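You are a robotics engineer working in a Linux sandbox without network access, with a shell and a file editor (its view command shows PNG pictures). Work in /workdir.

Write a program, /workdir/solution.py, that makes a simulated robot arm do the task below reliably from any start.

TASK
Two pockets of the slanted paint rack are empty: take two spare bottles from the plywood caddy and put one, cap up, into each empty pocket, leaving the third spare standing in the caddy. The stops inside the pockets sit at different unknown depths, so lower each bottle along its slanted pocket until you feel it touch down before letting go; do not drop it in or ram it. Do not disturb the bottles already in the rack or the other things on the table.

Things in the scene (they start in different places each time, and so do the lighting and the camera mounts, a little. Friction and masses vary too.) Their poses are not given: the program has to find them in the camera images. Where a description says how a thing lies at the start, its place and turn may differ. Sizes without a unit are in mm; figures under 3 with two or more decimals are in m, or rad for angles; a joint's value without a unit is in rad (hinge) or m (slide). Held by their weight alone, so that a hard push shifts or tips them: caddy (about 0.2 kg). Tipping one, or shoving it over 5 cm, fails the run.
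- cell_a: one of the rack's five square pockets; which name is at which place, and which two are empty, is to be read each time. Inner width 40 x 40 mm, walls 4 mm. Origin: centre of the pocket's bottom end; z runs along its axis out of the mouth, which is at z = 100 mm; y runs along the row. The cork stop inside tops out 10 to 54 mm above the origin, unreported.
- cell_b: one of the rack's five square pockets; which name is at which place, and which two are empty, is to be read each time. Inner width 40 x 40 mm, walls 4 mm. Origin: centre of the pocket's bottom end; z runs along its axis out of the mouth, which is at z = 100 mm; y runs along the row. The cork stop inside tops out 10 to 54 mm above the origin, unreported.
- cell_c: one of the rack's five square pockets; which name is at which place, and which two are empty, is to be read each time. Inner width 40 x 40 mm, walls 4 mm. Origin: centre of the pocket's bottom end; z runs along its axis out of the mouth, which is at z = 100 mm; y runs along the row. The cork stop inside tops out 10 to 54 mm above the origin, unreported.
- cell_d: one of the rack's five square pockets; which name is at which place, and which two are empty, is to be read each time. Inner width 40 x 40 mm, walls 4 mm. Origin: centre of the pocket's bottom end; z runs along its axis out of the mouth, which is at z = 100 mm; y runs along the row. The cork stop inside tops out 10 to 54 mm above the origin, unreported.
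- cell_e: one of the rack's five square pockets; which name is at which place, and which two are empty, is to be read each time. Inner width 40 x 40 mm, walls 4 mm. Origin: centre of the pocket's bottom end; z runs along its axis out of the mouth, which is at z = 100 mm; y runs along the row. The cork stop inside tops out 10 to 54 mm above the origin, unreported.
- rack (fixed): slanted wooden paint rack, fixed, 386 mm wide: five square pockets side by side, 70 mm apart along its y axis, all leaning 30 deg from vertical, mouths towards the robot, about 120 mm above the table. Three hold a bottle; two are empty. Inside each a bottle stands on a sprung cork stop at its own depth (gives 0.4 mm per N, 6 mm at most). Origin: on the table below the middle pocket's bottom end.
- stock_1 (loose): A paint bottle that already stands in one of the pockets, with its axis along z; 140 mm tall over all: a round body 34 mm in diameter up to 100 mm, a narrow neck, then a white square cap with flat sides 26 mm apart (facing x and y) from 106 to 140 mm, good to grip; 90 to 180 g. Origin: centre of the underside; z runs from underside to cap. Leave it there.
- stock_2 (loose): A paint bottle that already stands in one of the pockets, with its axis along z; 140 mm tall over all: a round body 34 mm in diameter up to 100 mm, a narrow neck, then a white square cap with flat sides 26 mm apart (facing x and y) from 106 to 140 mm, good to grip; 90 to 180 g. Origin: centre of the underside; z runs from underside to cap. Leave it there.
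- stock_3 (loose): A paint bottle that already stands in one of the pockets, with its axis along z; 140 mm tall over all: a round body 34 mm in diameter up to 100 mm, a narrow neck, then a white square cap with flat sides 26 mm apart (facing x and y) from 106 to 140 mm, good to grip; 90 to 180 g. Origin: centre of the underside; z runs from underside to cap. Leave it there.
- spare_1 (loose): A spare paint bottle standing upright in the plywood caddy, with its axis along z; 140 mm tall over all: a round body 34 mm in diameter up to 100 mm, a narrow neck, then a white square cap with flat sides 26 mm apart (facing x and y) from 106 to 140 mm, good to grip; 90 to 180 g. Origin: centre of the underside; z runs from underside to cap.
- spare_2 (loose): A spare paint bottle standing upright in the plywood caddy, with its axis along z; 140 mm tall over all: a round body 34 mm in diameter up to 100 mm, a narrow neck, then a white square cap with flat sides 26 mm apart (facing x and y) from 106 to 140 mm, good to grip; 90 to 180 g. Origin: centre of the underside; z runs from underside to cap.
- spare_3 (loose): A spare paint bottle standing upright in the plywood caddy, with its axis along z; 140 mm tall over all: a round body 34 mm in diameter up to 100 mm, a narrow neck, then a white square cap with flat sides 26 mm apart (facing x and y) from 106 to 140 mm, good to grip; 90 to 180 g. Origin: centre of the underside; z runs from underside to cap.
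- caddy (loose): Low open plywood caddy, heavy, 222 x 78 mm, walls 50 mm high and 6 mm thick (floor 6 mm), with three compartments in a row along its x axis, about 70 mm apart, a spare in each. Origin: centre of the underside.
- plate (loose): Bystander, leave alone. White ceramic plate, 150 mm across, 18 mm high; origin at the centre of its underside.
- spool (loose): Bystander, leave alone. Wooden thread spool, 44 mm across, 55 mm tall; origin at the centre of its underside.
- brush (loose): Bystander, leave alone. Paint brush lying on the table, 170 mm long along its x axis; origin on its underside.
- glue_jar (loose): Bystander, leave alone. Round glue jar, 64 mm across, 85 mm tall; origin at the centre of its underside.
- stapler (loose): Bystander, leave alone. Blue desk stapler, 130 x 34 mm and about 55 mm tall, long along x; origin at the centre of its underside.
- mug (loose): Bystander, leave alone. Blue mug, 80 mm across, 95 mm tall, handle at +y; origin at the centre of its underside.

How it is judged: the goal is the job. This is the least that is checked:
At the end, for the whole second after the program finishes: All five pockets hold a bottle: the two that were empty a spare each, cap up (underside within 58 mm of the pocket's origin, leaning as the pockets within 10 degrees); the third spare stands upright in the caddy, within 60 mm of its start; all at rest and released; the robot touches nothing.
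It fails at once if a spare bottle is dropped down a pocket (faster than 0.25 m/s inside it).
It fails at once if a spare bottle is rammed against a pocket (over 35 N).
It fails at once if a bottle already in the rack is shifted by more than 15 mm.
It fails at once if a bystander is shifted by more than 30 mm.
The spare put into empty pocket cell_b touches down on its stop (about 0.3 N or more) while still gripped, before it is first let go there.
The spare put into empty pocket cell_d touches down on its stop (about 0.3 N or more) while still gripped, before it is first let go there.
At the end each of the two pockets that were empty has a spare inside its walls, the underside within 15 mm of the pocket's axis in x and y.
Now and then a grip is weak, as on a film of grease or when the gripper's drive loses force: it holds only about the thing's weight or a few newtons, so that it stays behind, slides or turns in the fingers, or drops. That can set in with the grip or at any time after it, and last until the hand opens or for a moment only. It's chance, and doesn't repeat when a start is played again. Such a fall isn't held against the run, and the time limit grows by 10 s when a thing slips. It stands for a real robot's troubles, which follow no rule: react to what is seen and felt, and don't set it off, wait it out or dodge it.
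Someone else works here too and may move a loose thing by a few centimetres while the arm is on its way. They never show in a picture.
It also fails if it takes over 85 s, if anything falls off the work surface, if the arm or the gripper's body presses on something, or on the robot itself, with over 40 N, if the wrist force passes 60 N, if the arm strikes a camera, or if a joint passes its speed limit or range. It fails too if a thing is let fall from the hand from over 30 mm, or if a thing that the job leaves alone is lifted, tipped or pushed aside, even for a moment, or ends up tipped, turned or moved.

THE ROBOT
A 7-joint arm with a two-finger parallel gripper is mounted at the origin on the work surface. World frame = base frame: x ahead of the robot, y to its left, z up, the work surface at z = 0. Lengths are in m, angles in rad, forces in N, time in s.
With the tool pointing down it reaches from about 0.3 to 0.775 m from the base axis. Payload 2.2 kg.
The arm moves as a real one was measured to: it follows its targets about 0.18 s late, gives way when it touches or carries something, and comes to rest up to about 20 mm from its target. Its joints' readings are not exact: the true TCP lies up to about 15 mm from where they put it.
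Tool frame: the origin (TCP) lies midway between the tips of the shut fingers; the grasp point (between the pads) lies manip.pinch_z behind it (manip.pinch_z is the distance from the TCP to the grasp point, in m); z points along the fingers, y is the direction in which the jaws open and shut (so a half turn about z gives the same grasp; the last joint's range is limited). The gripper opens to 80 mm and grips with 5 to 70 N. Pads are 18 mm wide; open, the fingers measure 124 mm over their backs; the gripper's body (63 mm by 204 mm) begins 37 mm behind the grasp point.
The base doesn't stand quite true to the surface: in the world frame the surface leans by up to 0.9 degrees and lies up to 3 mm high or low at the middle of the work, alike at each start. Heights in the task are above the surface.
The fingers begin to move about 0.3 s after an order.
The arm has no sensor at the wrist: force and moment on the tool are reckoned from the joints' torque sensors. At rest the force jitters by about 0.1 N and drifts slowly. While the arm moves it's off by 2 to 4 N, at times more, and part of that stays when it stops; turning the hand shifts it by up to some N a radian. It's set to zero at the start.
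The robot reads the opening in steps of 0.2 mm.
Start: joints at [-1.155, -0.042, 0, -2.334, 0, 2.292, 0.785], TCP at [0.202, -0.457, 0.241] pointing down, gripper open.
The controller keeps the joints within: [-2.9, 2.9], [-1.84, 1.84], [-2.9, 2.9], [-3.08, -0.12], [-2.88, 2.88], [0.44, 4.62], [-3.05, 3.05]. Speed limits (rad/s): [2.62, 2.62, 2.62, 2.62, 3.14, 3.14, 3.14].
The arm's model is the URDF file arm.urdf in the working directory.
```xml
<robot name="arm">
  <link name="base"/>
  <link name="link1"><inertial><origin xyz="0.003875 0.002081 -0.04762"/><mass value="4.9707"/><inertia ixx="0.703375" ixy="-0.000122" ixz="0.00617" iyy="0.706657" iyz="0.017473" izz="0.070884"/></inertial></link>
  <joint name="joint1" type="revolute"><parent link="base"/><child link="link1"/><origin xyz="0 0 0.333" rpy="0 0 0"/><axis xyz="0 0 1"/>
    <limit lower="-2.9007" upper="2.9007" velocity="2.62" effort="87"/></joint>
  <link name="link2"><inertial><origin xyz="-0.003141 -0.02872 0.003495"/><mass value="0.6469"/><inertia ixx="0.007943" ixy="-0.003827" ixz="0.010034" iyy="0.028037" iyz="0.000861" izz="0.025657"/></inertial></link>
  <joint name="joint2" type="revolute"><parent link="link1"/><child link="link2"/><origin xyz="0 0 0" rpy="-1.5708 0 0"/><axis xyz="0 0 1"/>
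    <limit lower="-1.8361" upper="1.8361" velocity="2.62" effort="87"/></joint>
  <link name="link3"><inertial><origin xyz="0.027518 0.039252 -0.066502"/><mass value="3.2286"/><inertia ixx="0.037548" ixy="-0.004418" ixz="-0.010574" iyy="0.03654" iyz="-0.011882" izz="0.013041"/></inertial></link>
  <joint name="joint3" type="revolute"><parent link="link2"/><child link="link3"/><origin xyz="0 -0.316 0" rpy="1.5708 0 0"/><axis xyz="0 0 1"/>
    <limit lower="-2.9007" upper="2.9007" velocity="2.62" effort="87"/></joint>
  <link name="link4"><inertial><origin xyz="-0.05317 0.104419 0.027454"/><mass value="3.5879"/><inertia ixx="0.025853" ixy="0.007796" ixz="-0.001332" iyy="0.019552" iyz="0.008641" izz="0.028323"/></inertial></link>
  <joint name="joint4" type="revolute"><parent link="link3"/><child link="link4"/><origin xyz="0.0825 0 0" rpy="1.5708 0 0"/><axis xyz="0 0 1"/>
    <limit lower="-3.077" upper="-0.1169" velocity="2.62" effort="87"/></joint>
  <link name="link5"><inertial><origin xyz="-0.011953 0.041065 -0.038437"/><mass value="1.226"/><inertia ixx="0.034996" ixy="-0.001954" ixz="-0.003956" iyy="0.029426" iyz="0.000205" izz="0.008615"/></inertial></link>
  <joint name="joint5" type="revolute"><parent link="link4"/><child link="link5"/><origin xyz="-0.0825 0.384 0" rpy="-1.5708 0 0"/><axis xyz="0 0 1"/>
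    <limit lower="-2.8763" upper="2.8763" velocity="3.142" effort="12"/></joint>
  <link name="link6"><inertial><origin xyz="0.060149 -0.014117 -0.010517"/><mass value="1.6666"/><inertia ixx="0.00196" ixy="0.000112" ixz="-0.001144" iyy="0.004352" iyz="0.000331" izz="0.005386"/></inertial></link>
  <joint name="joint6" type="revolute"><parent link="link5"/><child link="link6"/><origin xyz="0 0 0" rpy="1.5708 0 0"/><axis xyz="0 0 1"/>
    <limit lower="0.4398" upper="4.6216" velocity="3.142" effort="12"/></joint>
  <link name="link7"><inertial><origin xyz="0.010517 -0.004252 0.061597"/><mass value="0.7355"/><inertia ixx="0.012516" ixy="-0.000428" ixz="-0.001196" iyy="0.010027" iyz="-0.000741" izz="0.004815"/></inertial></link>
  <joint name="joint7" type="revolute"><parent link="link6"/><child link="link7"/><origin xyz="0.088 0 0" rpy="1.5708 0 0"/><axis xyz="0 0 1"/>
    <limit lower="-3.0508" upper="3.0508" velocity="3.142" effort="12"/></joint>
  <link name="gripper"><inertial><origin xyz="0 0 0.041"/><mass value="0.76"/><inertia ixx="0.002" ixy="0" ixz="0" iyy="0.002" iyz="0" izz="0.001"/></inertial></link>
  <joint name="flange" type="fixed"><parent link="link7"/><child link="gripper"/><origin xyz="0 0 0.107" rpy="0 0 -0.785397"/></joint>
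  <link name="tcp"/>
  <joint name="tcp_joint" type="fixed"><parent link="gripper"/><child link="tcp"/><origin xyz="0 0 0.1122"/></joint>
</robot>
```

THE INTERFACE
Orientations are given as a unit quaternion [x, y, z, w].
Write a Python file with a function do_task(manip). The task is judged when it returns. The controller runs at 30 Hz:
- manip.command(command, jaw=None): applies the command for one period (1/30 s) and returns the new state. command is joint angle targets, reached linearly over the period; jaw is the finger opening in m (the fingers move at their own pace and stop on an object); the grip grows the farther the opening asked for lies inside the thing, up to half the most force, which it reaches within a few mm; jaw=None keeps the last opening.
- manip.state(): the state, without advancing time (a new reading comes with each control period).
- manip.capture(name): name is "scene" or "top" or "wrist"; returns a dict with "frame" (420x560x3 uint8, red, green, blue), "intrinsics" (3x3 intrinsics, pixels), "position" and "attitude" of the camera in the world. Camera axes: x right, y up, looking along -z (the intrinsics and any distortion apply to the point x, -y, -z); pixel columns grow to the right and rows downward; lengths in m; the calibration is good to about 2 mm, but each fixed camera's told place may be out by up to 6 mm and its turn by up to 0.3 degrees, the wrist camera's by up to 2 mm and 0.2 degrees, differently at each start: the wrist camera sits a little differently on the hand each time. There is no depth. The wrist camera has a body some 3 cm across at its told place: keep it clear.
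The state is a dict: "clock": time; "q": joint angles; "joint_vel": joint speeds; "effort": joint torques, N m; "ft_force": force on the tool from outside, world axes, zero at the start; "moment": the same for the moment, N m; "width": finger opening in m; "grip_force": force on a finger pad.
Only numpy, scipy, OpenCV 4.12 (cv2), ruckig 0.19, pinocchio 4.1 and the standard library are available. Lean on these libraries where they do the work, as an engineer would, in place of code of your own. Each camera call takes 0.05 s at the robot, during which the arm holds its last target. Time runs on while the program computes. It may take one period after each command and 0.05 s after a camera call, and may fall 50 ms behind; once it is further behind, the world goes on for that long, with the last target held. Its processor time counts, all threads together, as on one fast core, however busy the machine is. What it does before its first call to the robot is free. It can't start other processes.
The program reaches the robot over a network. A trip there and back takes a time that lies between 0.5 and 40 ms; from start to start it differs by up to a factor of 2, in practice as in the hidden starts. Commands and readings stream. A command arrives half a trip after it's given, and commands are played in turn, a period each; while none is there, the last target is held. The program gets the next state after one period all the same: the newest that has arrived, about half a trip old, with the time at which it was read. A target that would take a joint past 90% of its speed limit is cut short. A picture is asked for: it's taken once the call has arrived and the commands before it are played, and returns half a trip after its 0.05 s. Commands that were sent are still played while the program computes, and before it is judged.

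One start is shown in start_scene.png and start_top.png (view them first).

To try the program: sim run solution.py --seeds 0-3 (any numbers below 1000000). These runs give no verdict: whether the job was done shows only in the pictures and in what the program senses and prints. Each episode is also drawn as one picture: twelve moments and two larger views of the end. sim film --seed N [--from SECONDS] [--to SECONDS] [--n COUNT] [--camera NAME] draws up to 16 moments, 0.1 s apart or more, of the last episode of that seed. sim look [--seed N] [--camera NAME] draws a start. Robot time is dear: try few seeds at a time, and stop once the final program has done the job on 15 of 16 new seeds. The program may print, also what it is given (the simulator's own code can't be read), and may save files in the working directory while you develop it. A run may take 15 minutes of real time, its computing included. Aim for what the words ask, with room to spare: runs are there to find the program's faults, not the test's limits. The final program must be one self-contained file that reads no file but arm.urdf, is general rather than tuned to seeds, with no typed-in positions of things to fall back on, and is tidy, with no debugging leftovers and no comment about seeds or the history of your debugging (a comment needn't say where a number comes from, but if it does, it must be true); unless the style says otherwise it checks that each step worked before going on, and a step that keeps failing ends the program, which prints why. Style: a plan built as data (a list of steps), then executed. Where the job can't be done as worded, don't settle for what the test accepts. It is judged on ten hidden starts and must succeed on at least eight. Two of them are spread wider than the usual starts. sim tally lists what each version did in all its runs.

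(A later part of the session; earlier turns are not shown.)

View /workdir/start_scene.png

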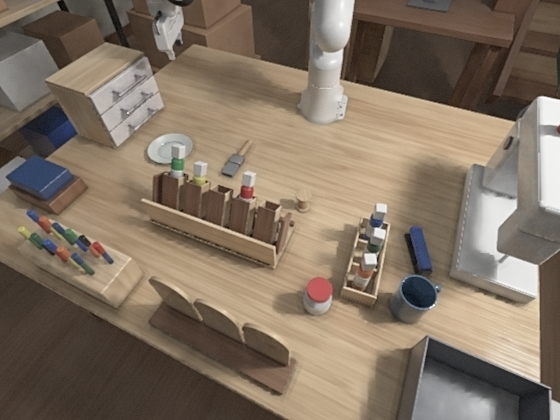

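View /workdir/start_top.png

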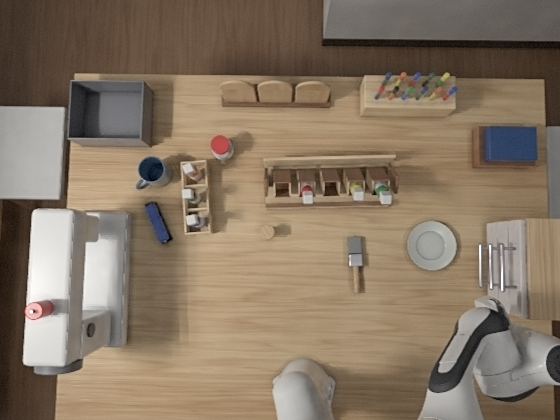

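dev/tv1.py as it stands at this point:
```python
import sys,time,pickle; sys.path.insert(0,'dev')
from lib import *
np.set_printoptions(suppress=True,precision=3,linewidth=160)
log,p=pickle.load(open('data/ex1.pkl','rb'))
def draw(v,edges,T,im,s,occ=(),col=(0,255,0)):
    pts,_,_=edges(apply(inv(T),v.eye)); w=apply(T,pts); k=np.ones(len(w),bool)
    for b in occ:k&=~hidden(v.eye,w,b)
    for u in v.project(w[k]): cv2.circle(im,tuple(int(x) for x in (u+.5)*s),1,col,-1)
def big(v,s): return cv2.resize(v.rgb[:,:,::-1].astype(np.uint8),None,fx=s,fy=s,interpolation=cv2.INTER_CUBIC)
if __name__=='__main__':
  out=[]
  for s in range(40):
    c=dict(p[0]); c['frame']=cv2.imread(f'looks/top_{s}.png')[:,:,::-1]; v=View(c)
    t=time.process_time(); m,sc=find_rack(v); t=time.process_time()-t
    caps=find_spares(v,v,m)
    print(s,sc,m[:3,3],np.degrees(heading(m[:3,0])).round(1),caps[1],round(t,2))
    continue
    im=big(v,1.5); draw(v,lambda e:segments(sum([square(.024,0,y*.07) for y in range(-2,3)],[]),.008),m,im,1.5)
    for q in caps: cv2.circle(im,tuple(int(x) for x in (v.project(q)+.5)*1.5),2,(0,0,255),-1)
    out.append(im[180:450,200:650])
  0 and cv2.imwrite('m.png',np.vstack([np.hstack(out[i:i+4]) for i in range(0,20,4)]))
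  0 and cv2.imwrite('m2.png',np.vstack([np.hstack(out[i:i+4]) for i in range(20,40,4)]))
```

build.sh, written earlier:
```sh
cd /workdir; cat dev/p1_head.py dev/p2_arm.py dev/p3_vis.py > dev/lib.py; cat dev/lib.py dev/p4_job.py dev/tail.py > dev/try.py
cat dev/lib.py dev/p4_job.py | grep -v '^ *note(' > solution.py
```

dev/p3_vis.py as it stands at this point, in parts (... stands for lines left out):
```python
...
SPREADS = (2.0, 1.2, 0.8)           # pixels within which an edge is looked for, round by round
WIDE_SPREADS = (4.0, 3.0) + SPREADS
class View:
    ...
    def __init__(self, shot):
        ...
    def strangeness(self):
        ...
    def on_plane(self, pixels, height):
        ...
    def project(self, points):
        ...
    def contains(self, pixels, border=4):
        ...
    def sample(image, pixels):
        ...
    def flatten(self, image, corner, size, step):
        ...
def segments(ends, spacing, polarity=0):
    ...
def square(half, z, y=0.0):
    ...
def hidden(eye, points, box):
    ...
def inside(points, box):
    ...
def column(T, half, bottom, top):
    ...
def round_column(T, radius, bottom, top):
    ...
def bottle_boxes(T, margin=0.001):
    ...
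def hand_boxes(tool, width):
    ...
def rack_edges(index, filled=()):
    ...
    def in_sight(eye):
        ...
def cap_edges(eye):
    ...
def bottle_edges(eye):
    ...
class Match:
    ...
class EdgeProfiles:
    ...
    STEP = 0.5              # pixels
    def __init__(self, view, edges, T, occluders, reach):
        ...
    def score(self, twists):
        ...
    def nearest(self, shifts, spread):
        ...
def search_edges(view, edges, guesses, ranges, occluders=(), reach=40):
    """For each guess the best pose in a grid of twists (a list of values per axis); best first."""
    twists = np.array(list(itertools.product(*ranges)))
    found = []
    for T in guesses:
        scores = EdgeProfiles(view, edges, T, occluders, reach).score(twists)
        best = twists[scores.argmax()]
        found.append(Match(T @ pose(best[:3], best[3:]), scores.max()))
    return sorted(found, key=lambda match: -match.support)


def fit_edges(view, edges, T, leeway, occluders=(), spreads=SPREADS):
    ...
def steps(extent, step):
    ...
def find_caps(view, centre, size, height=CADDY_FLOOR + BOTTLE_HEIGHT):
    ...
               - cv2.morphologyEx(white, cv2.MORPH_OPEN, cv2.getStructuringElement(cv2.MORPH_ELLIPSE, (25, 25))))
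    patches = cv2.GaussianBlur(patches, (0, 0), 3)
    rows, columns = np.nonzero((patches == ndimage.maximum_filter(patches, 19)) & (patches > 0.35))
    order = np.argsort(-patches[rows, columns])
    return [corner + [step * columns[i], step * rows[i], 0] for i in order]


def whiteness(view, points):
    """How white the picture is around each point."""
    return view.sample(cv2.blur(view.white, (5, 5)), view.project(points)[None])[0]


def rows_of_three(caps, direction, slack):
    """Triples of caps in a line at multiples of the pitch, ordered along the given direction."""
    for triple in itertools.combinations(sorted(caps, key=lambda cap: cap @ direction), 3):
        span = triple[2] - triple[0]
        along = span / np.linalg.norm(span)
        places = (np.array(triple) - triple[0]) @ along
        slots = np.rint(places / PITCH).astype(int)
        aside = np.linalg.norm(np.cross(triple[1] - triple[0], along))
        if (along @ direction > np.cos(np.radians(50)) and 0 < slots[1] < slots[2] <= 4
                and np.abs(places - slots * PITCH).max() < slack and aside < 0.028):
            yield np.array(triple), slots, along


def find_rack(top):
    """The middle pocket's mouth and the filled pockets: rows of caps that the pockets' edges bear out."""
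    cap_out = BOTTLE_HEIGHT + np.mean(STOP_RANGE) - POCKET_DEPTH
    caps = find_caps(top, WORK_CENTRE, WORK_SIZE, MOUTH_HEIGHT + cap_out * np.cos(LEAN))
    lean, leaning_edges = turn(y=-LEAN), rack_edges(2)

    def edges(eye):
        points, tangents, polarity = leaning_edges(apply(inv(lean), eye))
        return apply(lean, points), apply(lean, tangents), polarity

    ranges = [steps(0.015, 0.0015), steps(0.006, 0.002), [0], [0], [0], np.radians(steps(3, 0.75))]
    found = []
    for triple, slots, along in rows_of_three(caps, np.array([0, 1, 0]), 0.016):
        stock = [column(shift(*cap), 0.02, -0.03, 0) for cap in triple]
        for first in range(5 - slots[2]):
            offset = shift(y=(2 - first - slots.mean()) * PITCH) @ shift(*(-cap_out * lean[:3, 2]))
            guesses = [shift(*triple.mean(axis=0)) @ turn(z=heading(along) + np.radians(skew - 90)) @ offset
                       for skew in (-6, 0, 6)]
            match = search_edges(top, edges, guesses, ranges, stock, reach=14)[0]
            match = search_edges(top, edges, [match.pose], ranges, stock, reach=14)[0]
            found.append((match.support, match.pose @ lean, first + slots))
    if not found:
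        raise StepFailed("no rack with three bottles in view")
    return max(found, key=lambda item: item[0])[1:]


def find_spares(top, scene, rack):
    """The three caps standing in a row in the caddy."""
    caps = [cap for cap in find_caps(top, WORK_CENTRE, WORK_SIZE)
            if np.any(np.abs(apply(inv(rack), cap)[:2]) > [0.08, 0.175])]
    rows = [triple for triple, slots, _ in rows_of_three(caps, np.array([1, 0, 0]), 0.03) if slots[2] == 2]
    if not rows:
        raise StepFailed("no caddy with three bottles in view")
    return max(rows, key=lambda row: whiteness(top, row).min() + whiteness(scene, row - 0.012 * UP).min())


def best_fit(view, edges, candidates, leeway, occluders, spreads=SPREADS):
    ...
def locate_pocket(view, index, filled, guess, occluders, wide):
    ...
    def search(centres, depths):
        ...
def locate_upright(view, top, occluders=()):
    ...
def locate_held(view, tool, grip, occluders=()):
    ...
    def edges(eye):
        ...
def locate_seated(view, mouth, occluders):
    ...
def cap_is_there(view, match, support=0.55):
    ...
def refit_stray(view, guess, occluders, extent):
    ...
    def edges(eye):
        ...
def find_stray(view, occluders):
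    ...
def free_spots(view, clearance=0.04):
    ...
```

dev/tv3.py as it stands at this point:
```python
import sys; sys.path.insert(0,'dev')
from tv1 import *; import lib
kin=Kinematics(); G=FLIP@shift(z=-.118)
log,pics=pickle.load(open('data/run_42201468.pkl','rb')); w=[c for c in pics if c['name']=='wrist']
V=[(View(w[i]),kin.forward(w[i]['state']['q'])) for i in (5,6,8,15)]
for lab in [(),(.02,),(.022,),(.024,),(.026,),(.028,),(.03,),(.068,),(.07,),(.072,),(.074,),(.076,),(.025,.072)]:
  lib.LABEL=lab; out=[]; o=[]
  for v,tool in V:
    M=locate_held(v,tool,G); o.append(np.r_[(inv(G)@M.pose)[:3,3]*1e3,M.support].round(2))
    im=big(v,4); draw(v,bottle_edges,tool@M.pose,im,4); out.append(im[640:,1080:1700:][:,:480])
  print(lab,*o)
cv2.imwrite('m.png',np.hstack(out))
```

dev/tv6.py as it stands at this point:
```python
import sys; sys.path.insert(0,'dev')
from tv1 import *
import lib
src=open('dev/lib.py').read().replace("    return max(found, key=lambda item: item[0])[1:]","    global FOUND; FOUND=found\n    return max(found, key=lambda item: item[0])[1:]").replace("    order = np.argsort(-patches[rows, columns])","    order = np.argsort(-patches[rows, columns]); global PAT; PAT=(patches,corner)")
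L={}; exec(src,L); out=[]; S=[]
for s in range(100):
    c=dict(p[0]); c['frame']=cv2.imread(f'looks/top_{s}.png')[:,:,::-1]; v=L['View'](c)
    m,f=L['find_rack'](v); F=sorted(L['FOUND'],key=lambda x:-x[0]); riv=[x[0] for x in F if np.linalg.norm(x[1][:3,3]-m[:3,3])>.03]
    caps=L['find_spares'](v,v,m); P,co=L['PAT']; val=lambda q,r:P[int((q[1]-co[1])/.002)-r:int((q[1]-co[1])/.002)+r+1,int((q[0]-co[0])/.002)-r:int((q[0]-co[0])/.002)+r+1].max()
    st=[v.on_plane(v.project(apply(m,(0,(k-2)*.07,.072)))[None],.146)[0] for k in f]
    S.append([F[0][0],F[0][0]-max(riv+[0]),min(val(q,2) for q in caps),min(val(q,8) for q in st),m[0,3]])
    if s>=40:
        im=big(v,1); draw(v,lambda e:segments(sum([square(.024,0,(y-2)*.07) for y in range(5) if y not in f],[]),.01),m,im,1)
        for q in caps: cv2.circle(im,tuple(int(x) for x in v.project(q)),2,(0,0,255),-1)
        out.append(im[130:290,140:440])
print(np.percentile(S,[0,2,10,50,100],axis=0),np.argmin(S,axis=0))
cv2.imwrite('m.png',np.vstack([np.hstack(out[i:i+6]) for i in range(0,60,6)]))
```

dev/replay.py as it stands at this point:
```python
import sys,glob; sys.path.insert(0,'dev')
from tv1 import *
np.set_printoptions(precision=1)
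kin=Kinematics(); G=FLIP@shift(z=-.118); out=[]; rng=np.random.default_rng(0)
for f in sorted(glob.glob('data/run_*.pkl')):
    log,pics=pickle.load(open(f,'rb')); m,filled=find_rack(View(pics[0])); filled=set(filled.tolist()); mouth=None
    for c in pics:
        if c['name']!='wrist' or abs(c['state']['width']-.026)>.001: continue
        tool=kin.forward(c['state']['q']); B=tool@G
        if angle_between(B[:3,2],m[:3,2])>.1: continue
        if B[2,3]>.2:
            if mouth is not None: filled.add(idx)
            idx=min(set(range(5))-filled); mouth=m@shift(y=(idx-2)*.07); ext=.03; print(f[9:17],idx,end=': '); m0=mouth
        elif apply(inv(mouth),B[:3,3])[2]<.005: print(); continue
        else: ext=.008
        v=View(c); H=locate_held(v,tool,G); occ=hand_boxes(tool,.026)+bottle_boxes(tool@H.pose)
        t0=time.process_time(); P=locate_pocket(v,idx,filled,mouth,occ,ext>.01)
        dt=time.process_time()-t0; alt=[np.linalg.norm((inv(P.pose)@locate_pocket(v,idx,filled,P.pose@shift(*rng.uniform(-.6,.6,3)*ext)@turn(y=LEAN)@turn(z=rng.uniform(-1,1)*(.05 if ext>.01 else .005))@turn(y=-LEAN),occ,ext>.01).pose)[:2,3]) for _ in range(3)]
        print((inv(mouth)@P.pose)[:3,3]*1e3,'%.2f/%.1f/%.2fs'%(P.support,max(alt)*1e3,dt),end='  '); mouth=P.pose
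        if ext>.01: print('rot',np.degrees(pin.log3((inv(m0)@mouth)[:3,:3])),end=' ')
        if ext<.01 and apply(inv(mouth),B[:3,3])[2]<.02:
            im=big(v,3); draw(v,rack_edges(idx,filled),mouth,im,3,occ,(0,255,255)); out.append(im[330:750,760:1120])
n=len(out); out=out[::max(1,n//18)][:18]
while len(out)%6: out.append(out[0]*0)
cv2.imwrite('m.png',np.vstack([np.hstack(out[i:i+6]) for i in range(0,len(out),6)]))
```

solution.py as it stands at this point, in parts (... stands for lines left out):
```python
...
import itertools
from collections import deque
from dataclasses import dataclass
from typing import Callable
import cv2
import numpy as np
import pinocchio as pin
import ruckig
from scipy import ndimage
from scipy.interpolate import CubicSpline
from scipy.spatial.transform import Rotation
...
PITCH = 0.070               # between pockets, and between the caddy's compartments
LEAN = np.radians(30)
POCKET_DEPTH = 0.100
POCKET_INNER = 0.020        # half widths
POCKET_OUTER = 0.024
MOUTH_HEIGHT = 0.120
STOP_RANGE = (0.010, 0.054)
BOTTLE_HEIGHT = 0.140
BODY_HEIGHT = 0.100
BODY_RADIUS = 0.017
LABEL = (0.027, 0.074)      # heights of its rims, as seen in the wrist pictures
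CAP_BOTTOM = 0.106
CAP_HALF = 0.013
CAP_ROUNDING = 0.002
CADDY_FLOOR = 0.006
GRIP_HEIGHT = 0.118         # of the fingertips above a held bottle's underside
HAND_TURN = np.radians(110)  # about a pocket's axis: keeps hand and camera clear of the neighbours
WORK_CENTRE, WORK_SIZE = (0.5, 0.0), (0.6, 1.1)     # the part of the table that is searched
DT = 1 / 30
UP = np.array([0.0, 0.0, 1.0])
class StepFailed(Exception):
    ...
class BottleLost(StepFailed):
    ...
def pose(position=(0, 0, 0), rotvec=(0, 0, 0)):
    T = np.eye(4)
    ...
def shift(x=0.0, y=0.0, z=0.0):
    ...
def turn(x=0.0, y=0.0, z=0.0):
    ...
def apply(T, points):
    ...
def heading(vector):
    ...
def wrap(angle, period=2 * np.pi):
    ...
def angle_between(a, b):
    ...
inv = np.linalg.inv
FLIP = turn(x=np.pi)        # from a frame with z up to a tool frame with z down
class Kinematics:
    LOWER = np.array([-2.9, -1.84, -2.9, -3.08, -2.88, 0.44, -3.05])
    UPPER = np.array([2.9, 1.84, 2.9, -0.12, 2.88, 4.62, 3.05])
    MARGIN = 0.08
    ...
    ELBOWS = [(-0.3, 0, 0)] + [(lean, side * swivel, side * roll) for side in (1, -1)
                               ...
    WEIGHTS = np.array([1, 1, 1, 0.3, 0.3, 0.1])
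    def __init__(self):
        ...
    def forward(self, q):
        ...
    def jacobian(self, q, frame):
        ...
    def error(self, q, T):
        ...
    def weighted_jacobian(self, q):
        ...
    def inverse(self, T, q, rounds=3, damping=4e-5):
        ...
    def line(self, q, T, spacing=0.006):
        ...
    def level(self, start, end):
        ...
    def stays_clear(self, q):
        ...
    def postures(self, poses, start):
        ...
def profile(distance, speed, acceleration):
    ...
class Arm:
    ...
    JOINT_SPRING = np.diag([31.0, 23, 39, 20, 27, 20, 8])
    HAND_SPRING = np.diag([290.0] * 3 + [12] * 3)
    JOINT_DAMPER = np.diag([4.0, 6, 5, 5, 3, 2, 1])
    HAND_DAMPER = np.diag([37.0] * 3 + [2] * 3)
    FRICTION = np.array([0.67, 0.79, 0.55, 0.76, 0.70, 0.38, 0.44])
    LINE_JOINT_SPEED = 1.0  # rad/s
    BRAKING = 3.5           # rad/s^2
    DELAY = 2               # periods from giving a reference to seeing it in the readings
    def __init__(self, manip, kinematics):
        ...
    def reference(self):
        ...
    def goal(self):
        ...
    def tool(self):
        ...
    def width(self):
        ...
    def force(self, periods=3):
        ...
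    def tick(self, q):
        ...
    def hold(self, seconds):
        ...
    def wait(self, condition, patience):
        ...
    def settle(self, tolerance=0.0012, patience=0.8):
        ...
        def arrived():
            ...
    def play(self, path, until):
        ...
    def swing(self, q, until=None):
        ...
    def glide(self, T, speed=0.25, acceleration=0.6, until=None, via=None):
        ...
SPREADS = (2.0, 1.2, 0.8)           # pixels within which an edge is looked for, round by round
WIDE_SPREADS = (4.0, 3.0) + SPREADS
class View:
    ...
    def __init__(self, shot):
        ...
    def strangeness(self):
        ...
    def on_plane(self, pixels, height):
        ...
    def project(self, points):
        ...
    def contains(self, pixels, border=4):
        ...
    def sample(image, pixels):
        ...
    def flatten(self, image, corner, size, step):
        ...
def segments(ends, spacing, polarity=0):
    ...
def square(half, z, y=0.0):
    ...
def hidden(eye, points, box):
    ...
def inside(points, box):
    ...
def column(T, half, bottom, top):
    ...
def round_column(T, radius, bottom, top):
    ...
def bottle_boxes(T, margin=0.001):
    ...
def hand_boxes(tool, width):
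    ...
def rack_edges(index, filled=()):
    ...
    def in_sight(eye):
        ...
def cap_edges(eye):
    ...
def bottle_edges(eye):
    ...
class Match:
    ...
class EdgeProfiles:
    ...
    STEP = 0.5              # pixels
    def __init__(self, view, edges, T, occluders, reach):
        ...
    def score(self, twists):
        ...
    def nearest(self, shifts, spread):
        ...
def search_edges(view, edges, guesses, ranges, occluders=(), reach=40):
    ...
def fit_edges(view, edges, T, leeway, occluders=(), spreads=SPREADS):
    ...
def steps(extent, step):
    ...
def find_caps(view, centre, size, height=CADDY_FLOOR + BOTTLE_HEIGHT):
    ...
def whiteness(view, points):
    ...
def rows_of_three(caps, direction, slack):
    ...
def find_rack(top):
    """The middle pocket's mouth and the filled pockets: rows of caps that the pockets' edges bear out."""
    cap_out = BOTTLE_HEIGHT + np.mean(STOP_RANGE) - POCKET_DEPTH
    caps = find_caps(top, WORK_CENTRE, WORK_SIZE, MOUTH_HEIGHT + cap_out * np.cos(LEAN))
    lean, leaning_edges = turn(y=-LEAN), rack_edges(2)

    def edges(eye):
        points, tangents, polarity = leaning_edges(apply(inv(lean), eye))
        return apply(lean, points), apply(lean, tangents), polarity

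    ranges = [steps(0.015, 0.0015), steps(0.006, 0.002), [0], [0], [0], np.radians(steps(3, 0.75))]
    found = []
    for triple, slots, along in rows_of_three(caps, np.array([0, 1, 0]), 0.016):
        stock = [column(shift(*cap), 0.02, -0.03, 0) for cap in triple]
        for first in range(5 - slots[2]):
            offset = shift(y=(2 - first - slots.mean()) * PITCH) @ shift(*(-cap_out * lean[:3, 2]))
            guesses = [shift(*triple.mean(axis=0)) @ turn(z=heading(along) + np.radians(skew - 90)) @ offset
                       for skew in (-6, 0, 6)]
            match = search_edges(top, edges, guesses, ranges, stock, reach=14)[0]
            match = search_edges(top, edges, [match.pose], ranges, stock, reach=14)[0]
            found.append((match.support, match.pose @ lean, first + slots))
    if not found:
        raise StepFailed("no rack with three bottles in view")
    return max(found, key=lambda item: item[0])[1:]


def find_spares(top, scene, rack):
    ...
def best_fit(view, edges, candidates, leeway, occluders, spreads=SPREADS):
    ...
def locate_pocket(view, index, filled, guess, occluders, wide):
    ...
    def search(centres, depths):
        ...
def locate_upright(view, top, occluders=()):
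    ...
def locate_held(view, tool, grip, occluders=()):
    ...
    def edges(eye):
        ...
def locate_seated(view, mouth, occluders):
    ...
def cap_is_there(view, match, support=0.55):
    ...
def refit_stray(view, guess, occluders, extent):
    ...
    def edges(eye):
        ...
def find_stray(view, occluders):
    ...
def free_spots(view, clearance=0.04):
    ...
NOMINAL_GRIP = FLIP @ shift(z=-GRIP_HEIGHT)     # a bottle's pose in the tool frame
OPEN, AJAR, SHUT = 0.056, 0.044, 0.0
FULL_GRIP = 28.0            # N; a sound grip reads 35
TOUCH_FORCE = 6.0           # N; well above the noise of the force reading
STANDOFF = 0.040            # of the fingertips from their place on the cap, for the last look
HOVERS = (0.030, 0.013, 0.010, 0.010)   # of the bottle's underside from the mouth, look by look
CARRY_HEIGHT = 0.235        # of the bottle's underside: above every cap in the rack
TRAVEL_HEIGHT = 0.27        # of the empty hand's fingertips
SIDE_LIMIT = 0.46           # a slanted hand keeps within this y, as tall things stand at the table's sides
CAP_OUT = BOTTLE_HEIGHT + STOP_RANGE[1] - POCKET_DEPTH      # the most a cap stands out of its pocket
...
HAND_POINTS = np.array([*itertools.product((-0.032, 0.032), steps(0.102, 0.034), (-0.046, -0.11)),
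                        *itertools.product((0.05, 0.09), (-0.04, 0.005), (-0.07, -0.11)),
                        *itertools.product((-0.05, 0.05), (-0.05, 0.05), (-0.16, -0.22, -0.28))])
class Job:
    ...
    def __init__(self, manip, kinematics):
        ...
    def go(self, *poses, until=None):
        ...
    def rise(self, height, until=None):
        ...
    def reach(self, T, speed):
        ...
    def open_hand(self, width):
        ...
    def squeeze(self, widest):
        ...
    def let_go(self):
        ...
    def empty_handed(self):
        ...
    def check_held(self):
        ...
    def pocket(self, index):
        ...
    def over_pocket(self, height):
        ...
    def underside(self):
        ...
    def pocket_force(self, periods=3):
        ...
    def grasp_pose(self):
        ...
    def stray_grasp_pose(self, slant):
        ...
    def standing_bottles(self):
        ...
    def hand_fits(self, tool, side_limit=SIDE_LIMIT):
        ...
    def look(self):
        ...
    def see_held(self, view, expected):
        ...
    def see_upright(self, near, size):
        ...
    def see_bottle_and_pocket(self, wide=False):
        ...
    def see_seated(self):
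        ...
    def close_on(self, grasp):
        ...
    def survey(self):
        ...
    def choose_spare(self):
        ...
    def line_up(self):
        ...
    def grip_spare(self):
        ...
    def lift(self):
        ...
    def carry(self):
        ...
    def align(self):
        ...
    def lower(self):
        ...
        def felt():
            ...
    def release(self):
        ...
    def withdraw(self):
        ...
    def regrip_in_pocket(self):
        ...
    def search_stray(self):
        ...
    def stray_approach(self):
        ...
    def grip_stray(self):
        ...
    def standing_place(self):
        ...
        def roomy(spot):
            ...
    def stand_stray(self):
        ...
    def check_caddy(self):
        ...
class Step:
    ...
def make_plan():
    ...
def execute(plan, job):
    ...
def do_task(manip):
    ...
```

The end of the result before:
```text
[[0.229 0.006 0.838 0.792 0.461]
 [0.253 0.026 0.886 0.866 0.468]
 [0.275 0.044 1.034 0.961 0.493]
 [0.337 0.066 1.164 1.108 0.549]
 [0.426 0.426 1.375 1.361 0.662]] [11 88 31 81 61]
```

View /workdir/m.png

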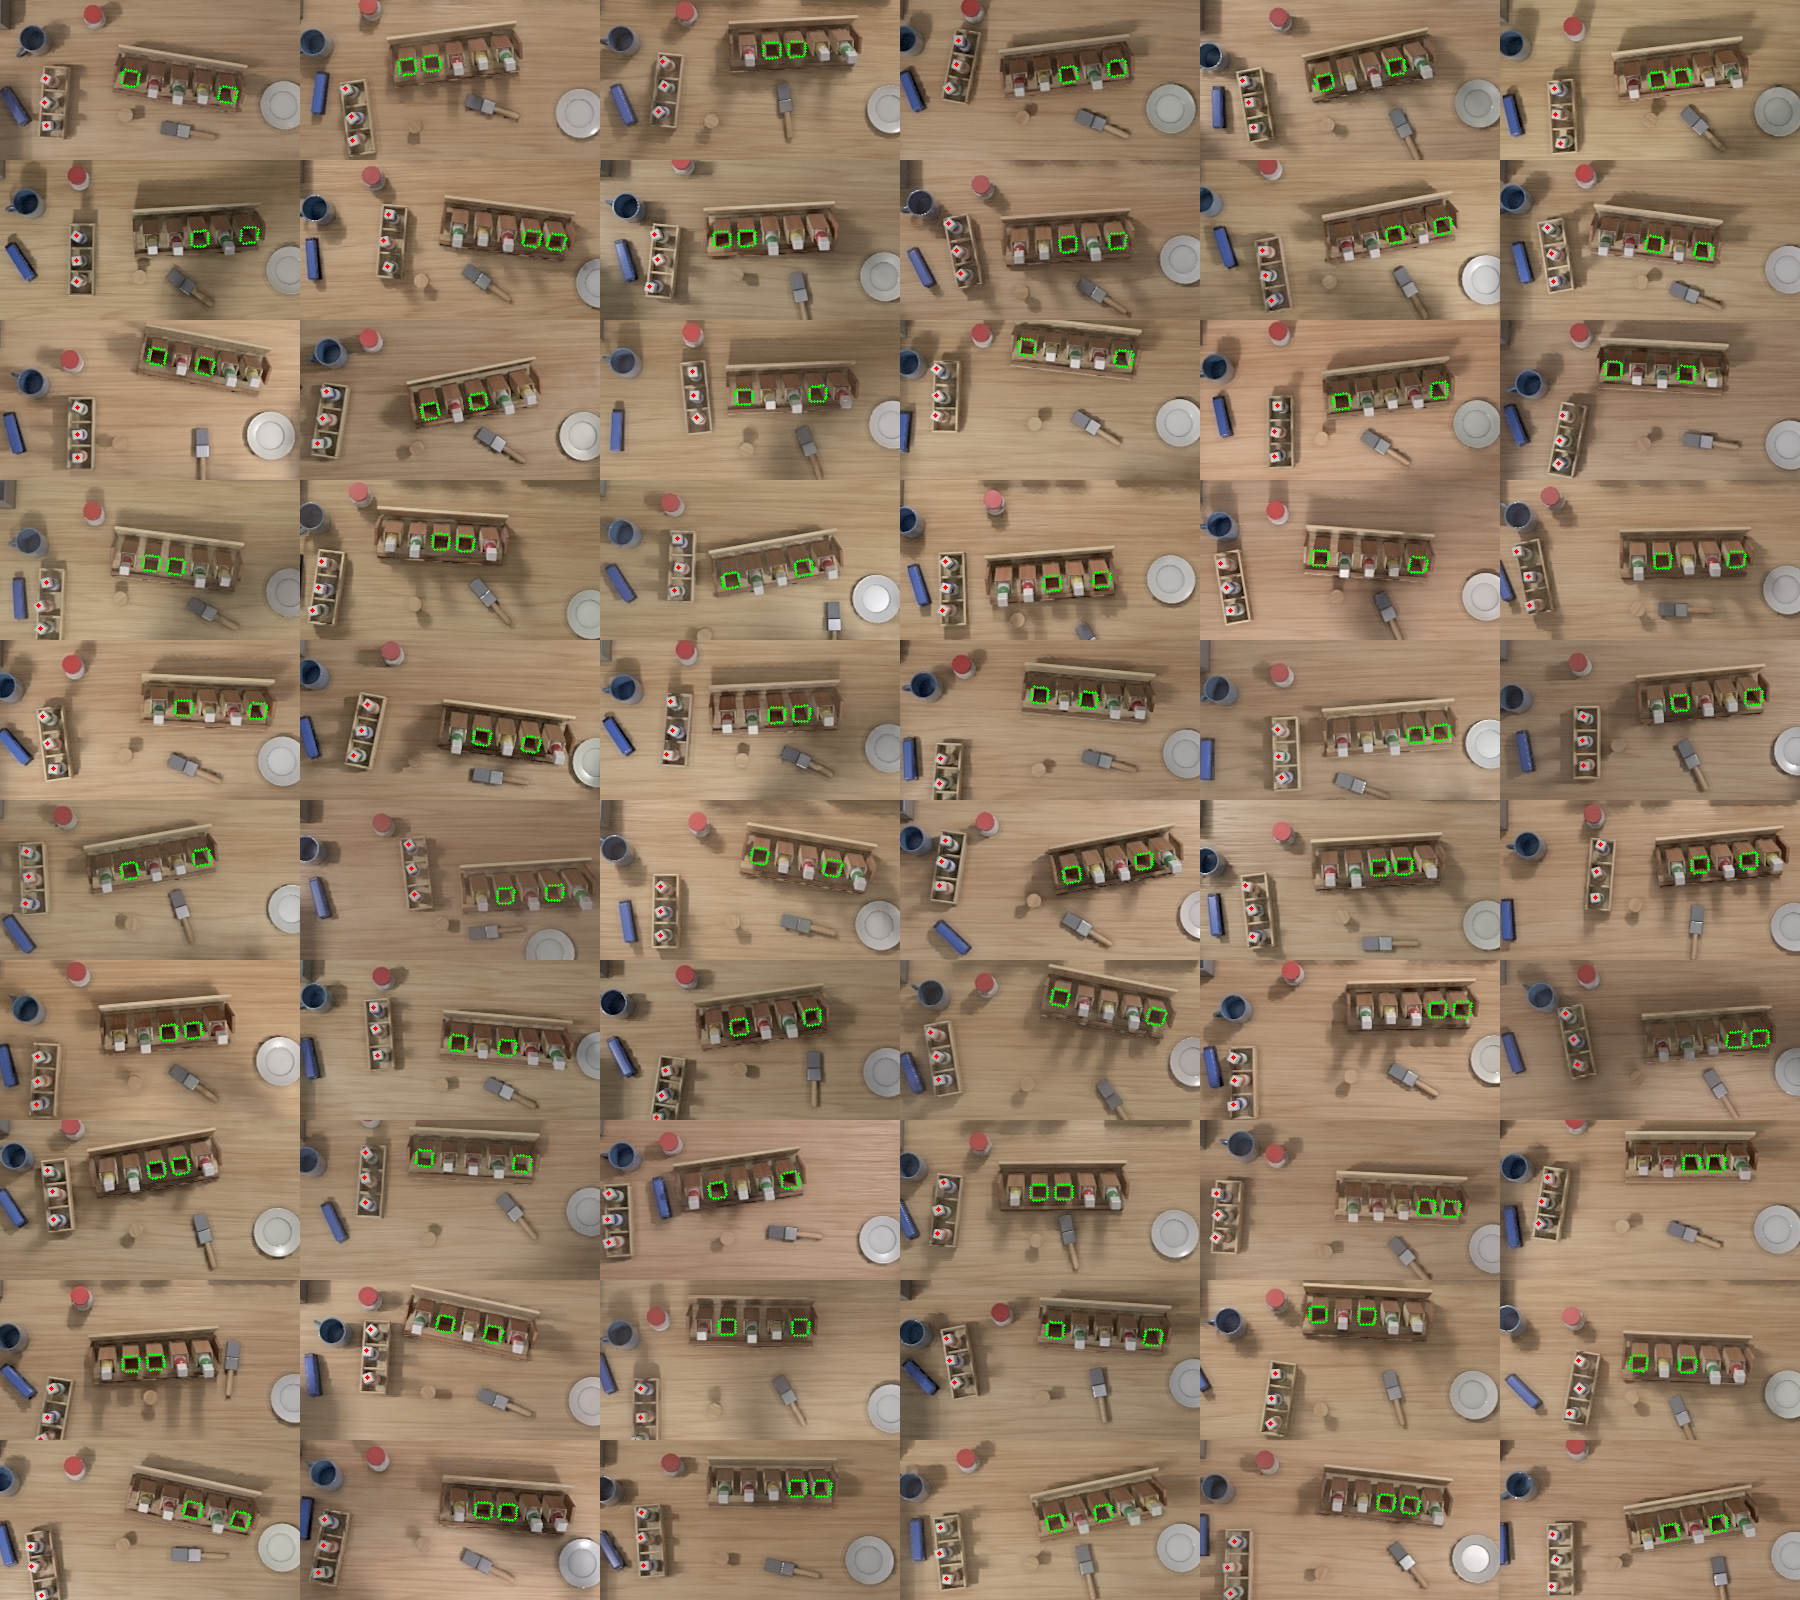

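```bash
cd /workdir; python3 - <<'E'
s=open('dev/p3_vis.py').read()
s=s.replace("""            found.append((match.support, match.pose @ lean, first + slots))
""","""            mouths = apply(match.pose, [(0, (i - 2) * PITCH, 0) for i in range(5) if i not in first + slots])
            shade = 1 - top.sample(light, top.project(mouths)[None]).max()
            found.append((match.support + 0.2 * shade, match.pose @ lean, first + slots))
""").replace("""    found = []
    for triple, slots, along in rows""","""    light = cv2.blur(top.tone[..., 0], (7, 7)) / np.median(top.tone[..., 0])
    found = []
    for triple, slots, along in rows""")
s=s.replace('''"""The middle pocket's mouth and the filled pockets: rows of caps that the pockets' edges bear out."""''','''"""The middle pocket's mouth and the filled pockets: a row of caps with pocket edges and two dark mouths."""''')
open('dev/p3_vis.py','w').write(s)
E
sh dev/build.sh; sed -i 's/min(val(q,8) for q in st),m\[0,3\]\]/min(val(q,8) for q in st),m[0,3],caps[0,0],caps[:,1].max()]/' dev/tv6.py; OMP_NUM_THREADS=1 python3 dev/tv6.py
python3 - <<'E'
import sys; sys.path.insert(0,'dev')
from tv1 import *
log,pics=pickle.load(open('data/run_42201468.pkl','rb')); out=[]
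for c,sl in ((pics[0],np.s_[540:1200,0:600]),(pics[1],np.s_[240:900,1080:1680]),(pics[2],np.s_[600:1260,0:600])):
    v=View(c); im=big(v,3)
    for z,col in((.2,(0,255,0)),(.3,(0,0,255))):
      for y in (.5,.55,.6):
        for x in np.arange(.1,.51,.01): cv2.circle(im,tuple(int(a) for a in (v.project(np.array([x,y,z]))+.5)*3),3 if round(x*100)%10==0 else 1,col,-1)
    out.append(im[sl])
cv2.imwrite('m2.png',np.hstack(out))
E
```

View /workdir/m2.png

```text
[[0.346 0.005 0.838 0.792 0.461 0.286 0.138]
 [0.351 0.087 0.886 0.866 0.468 0.308 0.172]
 [0.367 0.137 1.034 0.961 0.493 0.343 0.21 ]
 [0.457 0.204 1.164 1.108 0.549 0.405 0.307]
 [0.57  0.57  1.375 1.361 0.662 0.518 0.418]] [10 88 31 81 61 67 71]
```

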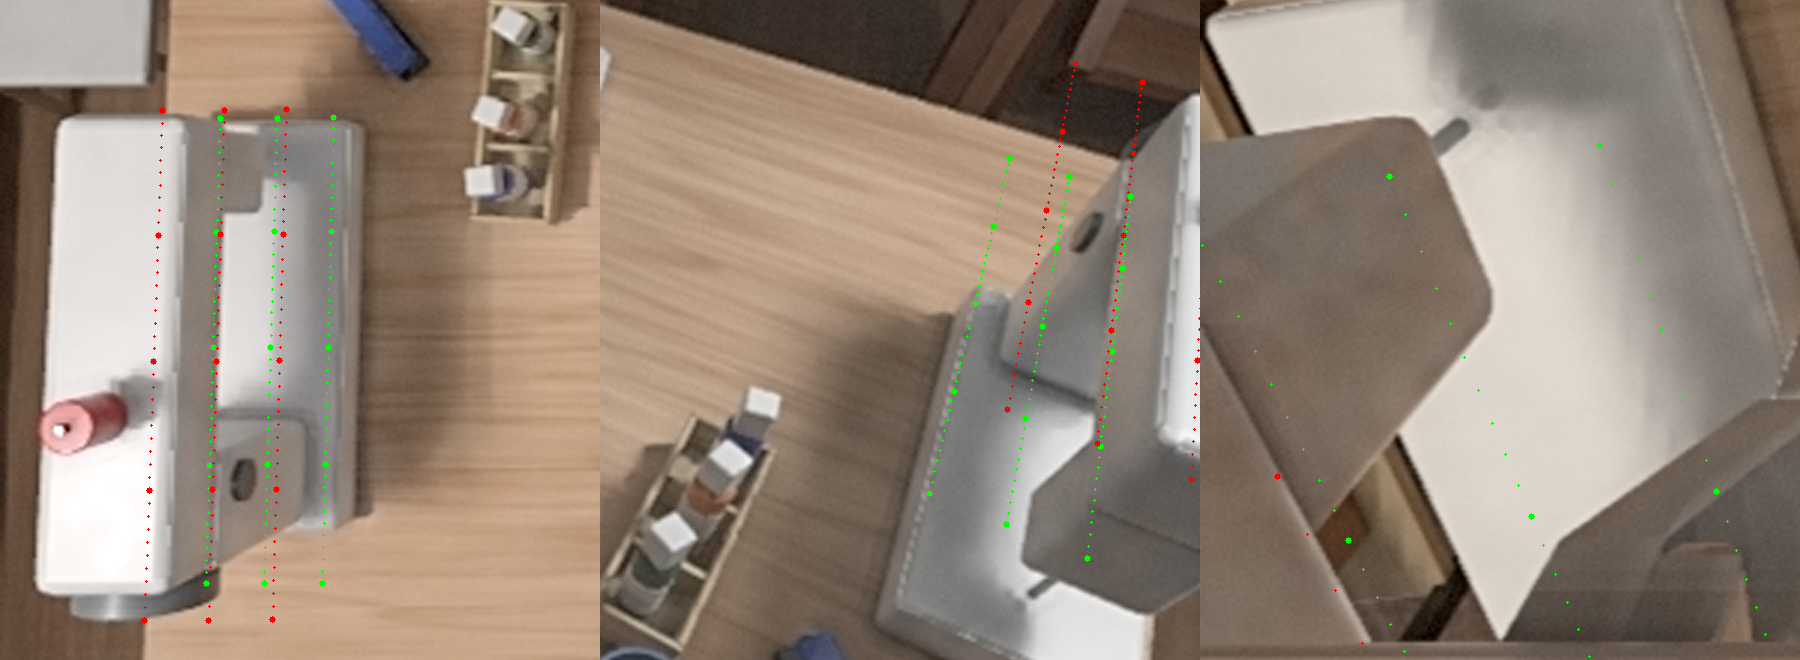

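```bash
cd /workdir; cat > dev/tv7.py <<'E'
import sys; sys.path.insert(0,'dev')
from tv1 import *
src=open('dev/lib.py').read().replace("    return max(found, key=lambda item: item[0])[1:]","    global FOUND; FOUND=found\n    return max(found, key=lambda item: item[0])[1:]")
L={}; exec(src,L)
c=dict(p[0]); c['frame']=cv2.imread(f'looks/top_88.png')[:,:,::-1]; v=L['View'](c); L['find_rack'](v)
for s,T,f in sorted(L['FOUND'],key=lambda x:-x[0]): print(round(s,3),T[:3,3],f)
E
python3 dev/tv7.py
```

```text
0.494 [0.522 0.009 0.12 ] [0 1 4]
0.489 [ 0.527 -0.062  0.12 ] [0 1 2]
0.442 [ 0.539 -0.061  0.12 ] [0 1 2]
0.237 [ 0.531 -0.132  0.12 ] [1 2 3]
0.219 [ 0.556 -0.127  0.12 ] [1 2 3]
0.144 [ 0.518 -0.202  0.12 ] [2 3 4]
0.126 [ 0.54  -0.195  0.12 ] [2 3 4]
```

```bash
cd /workdir; python3 - <<'E'
s=open('dev/p3_vis.py').read()
s=s.replace("def find_rack(top):","def find_rack(top, scene):")
s=s.replace("""        for first in range(5 - slots[2]):
""","""        raised = min(height_evidence(top, scene, cap, 0.025) for cap in triple)
        for first in range(5 - slots[2]):
""").replace("match.support + 0.2 * shade,","match.support + 0.2 * shade + 0.15 * raised,")
a=s.index("def whiteness("); b=s.index("def rows_of_three")
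s=s[:a]+'''def whiteness(view, points):
    """How white the picture is around each point."""
    return view.sample(cv2.blur(view.white, (5, 5)), view.project(points)[None])[0]


def height_evidence(top, scene, cap, extent):
    """From 0 to 1, whether the scene camera too sees white within extent of a cap seen from above."""
    ray = (cap - top.eye) / np.linalg.norm(cap - top.eye)
    return min(1.0, whiteness(scene, cap + np.outer(0.01 + steps(extent, 0.005), ray)).max() / 0.6)


'''+s[b:]
s=s.replace("whiteness(top, row).min() + whiteness(scene, row - 0.012 * UP).min())","whiteness(top, row).min()\n               + min(height_evidence(top, scene, cap, 0.01) for cap in row))")
open('dev/p3_vis.py','w').write(s)
s=open('dev/p4_job.py').read()
s=s.replace("find_rack(top)","find_rack(top, scene)")
open('dev/p4_job.py','w').write(s)
E
sh dev/build.sh; cat > dev/tv7.py <<'E'
import sys,glob; sys.path.insert(0,'dev')
from tv1 import *
for f in sorted(glob.glob('data/run_*.pkl')):
    log,pics=pickle.load(open(f,'rb')); top,scene=View(pics[0]),View(pics[1]); m,fl=find_rack(top,scene); sp=find_spares(top,scene,m)
    caps=find_caps(top,WORK_CENTRE,WORK_SIZE,.182); on=lambda c:np.all(np.abs(apply(inv(m),c)[:2])<[.03,.16])
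    print(fl,[round(float(height_evidence(top,scene,c,.025)),1) for c in caps if on(c)],[round(float(height_evidence(top,scene,c,.01)),1) for c in sp],[round(float(height_evidence(top,scene,c,.025)),1) for c in caps if not on(c) and -.3<c[1]<.1])
E
python3 dev/tv7.py
(cat dev/try_drop.py; echo 'DELAY=lambda job: 9.6') > dev/t1.py; sim run dev/t1.py --seeds 9
```

```text
[1 2 4] [1.0, 1.0, 1.0] [1.0, 1.0, 1.0] [0.0, 0.0]
[0 1 3] [1.0, 1.0, 1.0] [1.0, 1.0, 1.0] [0.1, 0.1]
[0 1 4] [1.0, 1.0, 1.0] [1.0, 1.0, 1.0] [0.0]
[0 1 3] [1.0, 1.0, 1.0] [1.0, 1.0, 1.0] [0.1, 0.1]
[1 2 4] [1.0, 1.0, 1.0] [1.0, 1.0, 1.0] [0.0]
[1 2 4] [1.0, 1.0, 1.0] [1.0, 1.0, 1.0] [0.1]
[0 1 3] [1.0, 1.0, 1.0] [1.0, 1.0, 1.0] [0.0]
[0 3 4] [1.0, 1.0, 1.0] [1.0, 1.0, 1.0] [1.0, 1.0]
[0 2 3] [1.0, 1.0, 1.0] [1.0, 1.0, 1.0] [0.1, 0.1]
seed 9: ran (53.56 s, 3.85 s of it while the program computed)
  peaks (forces smoothed over 0.04 s; joint_speed as a share of its limit): {'wrist_N': 8.69, 'joint_speed': 0.56}
  printed:
      0.0 -- survey
      0.0 -- choose spare 1
      3.1 spares [463 293   9  93] [391 306  12  93] [325 320   3  82]
      3.1 -- line up on spare 1
      5.0 spares [385 310  10  80] [320 325   5  70]
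      5.0 -- grip spare 1
      6.5 between [ 2.2 -0.1  0.9] 0.73
      7.5 -- lift spare 1
    DROP AT 17.1333
      9.1 -- carry spare 1
     12.3 grip [ 2.2 -0.   2.5] 0.7
     12.3 pocket [  3.1 -11.9   1.1] 0.7
     12.3 -- align spare 1
     14.5 grip [2.7 0.8 3.4] 0.83
     14.5 pocket [-2.2  1.7 -0.5] 0.63
     14.5 offset [ 2.3 -1.  30.9]
     15.8 grip [2.8 0.8 3.4] 0.83
     15.8 pocket [-0.3  0.4 -0. ] 0.58
     15.8 offset [ 1.1 -0.8 13.6]
     15.8 -- lower spare 1
    18.3 s, lower spare 1: the bottle slipped out of the fingers
     18.3 -- regrip spare 1
     20.1 seated [-4.   2.9 59.1] 0.81
     22.0 between [ 9.2  2.3 -1.9] 0.45
     23.4 -- lower spare 1
     24.2 grip [ 1.7 -0.3 -1.6] 0.53
     24.2 stop [ -1.8   0.5 -83.8] [-2.9 -0.   6.8]
    pocket 1: touched down 16 mm above its bottom, with 6.8 N
     24.2 -- release spare 1
     25.5 eased [ -1.8   1.6 -82.1] [-2.1  0.2  2.9]
     26.6 -- withdraw from spare 1
     27.8 seated [-3.6  1.6 57.1] 0.85
     28.8 -- choose spare 2
     32.0 spares [464 293   7  84] [390 306   7  82]
     32.0 -- line up on spare 2
     33.7 spares [385 309  10  80] [394 360  11  10]
     33.7 -- grip spare 2
     35.1 between [-0.3  0.1 -3.1] 0.8
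     36.2 -- lift spare 2
     37.7 -- carry spare 2
     40.2 grip [ 0.   0.5 -1.4] 0.78
     40.2 pocket [ 7.3 -4.6  0.6] 0.63
     40.2 -- align spare 2
     42.3 grip [ 0.1  1.2 -1.7] 0.83
     42.3 pocket [-2.6 -0.  -1.2] 0.63
     42.3 offset [ 3.5 -0.5 30.5]
     43.5 grip [ 0.2  1.2 -1.9] 0.83
     43.5 pocket [-0.5 -0.  -0.3] 0.62
     43.5 offset [ 1.6 -0.5 13.4]
     43.5 -- lower spare 2
     47.8 grip [-1.1  1.4 -1.5] 0.8
     47.8 stop [  0.8  -3.9 -86.4] [-2.8 -1.8  8.6]
    pocket 5: touched down 14 mm above its bottom, with 8.6 N
     47.8 -- release spare 2
     48.7 eased [  0.7  -3.9 -84.3] [-1.4 -0.7  3. ]
     49.8 -- withdraw from spare 2
     51.0 seated [-4.5 -2.4 56.6] 0.92
     52.0 -- check the caddy
    done: both pockets are filled and the third spare stands in the caddy
    tag 41500223
seed 9 drawn, picture: /workdir/pics/film_14_9.png
1 run
```

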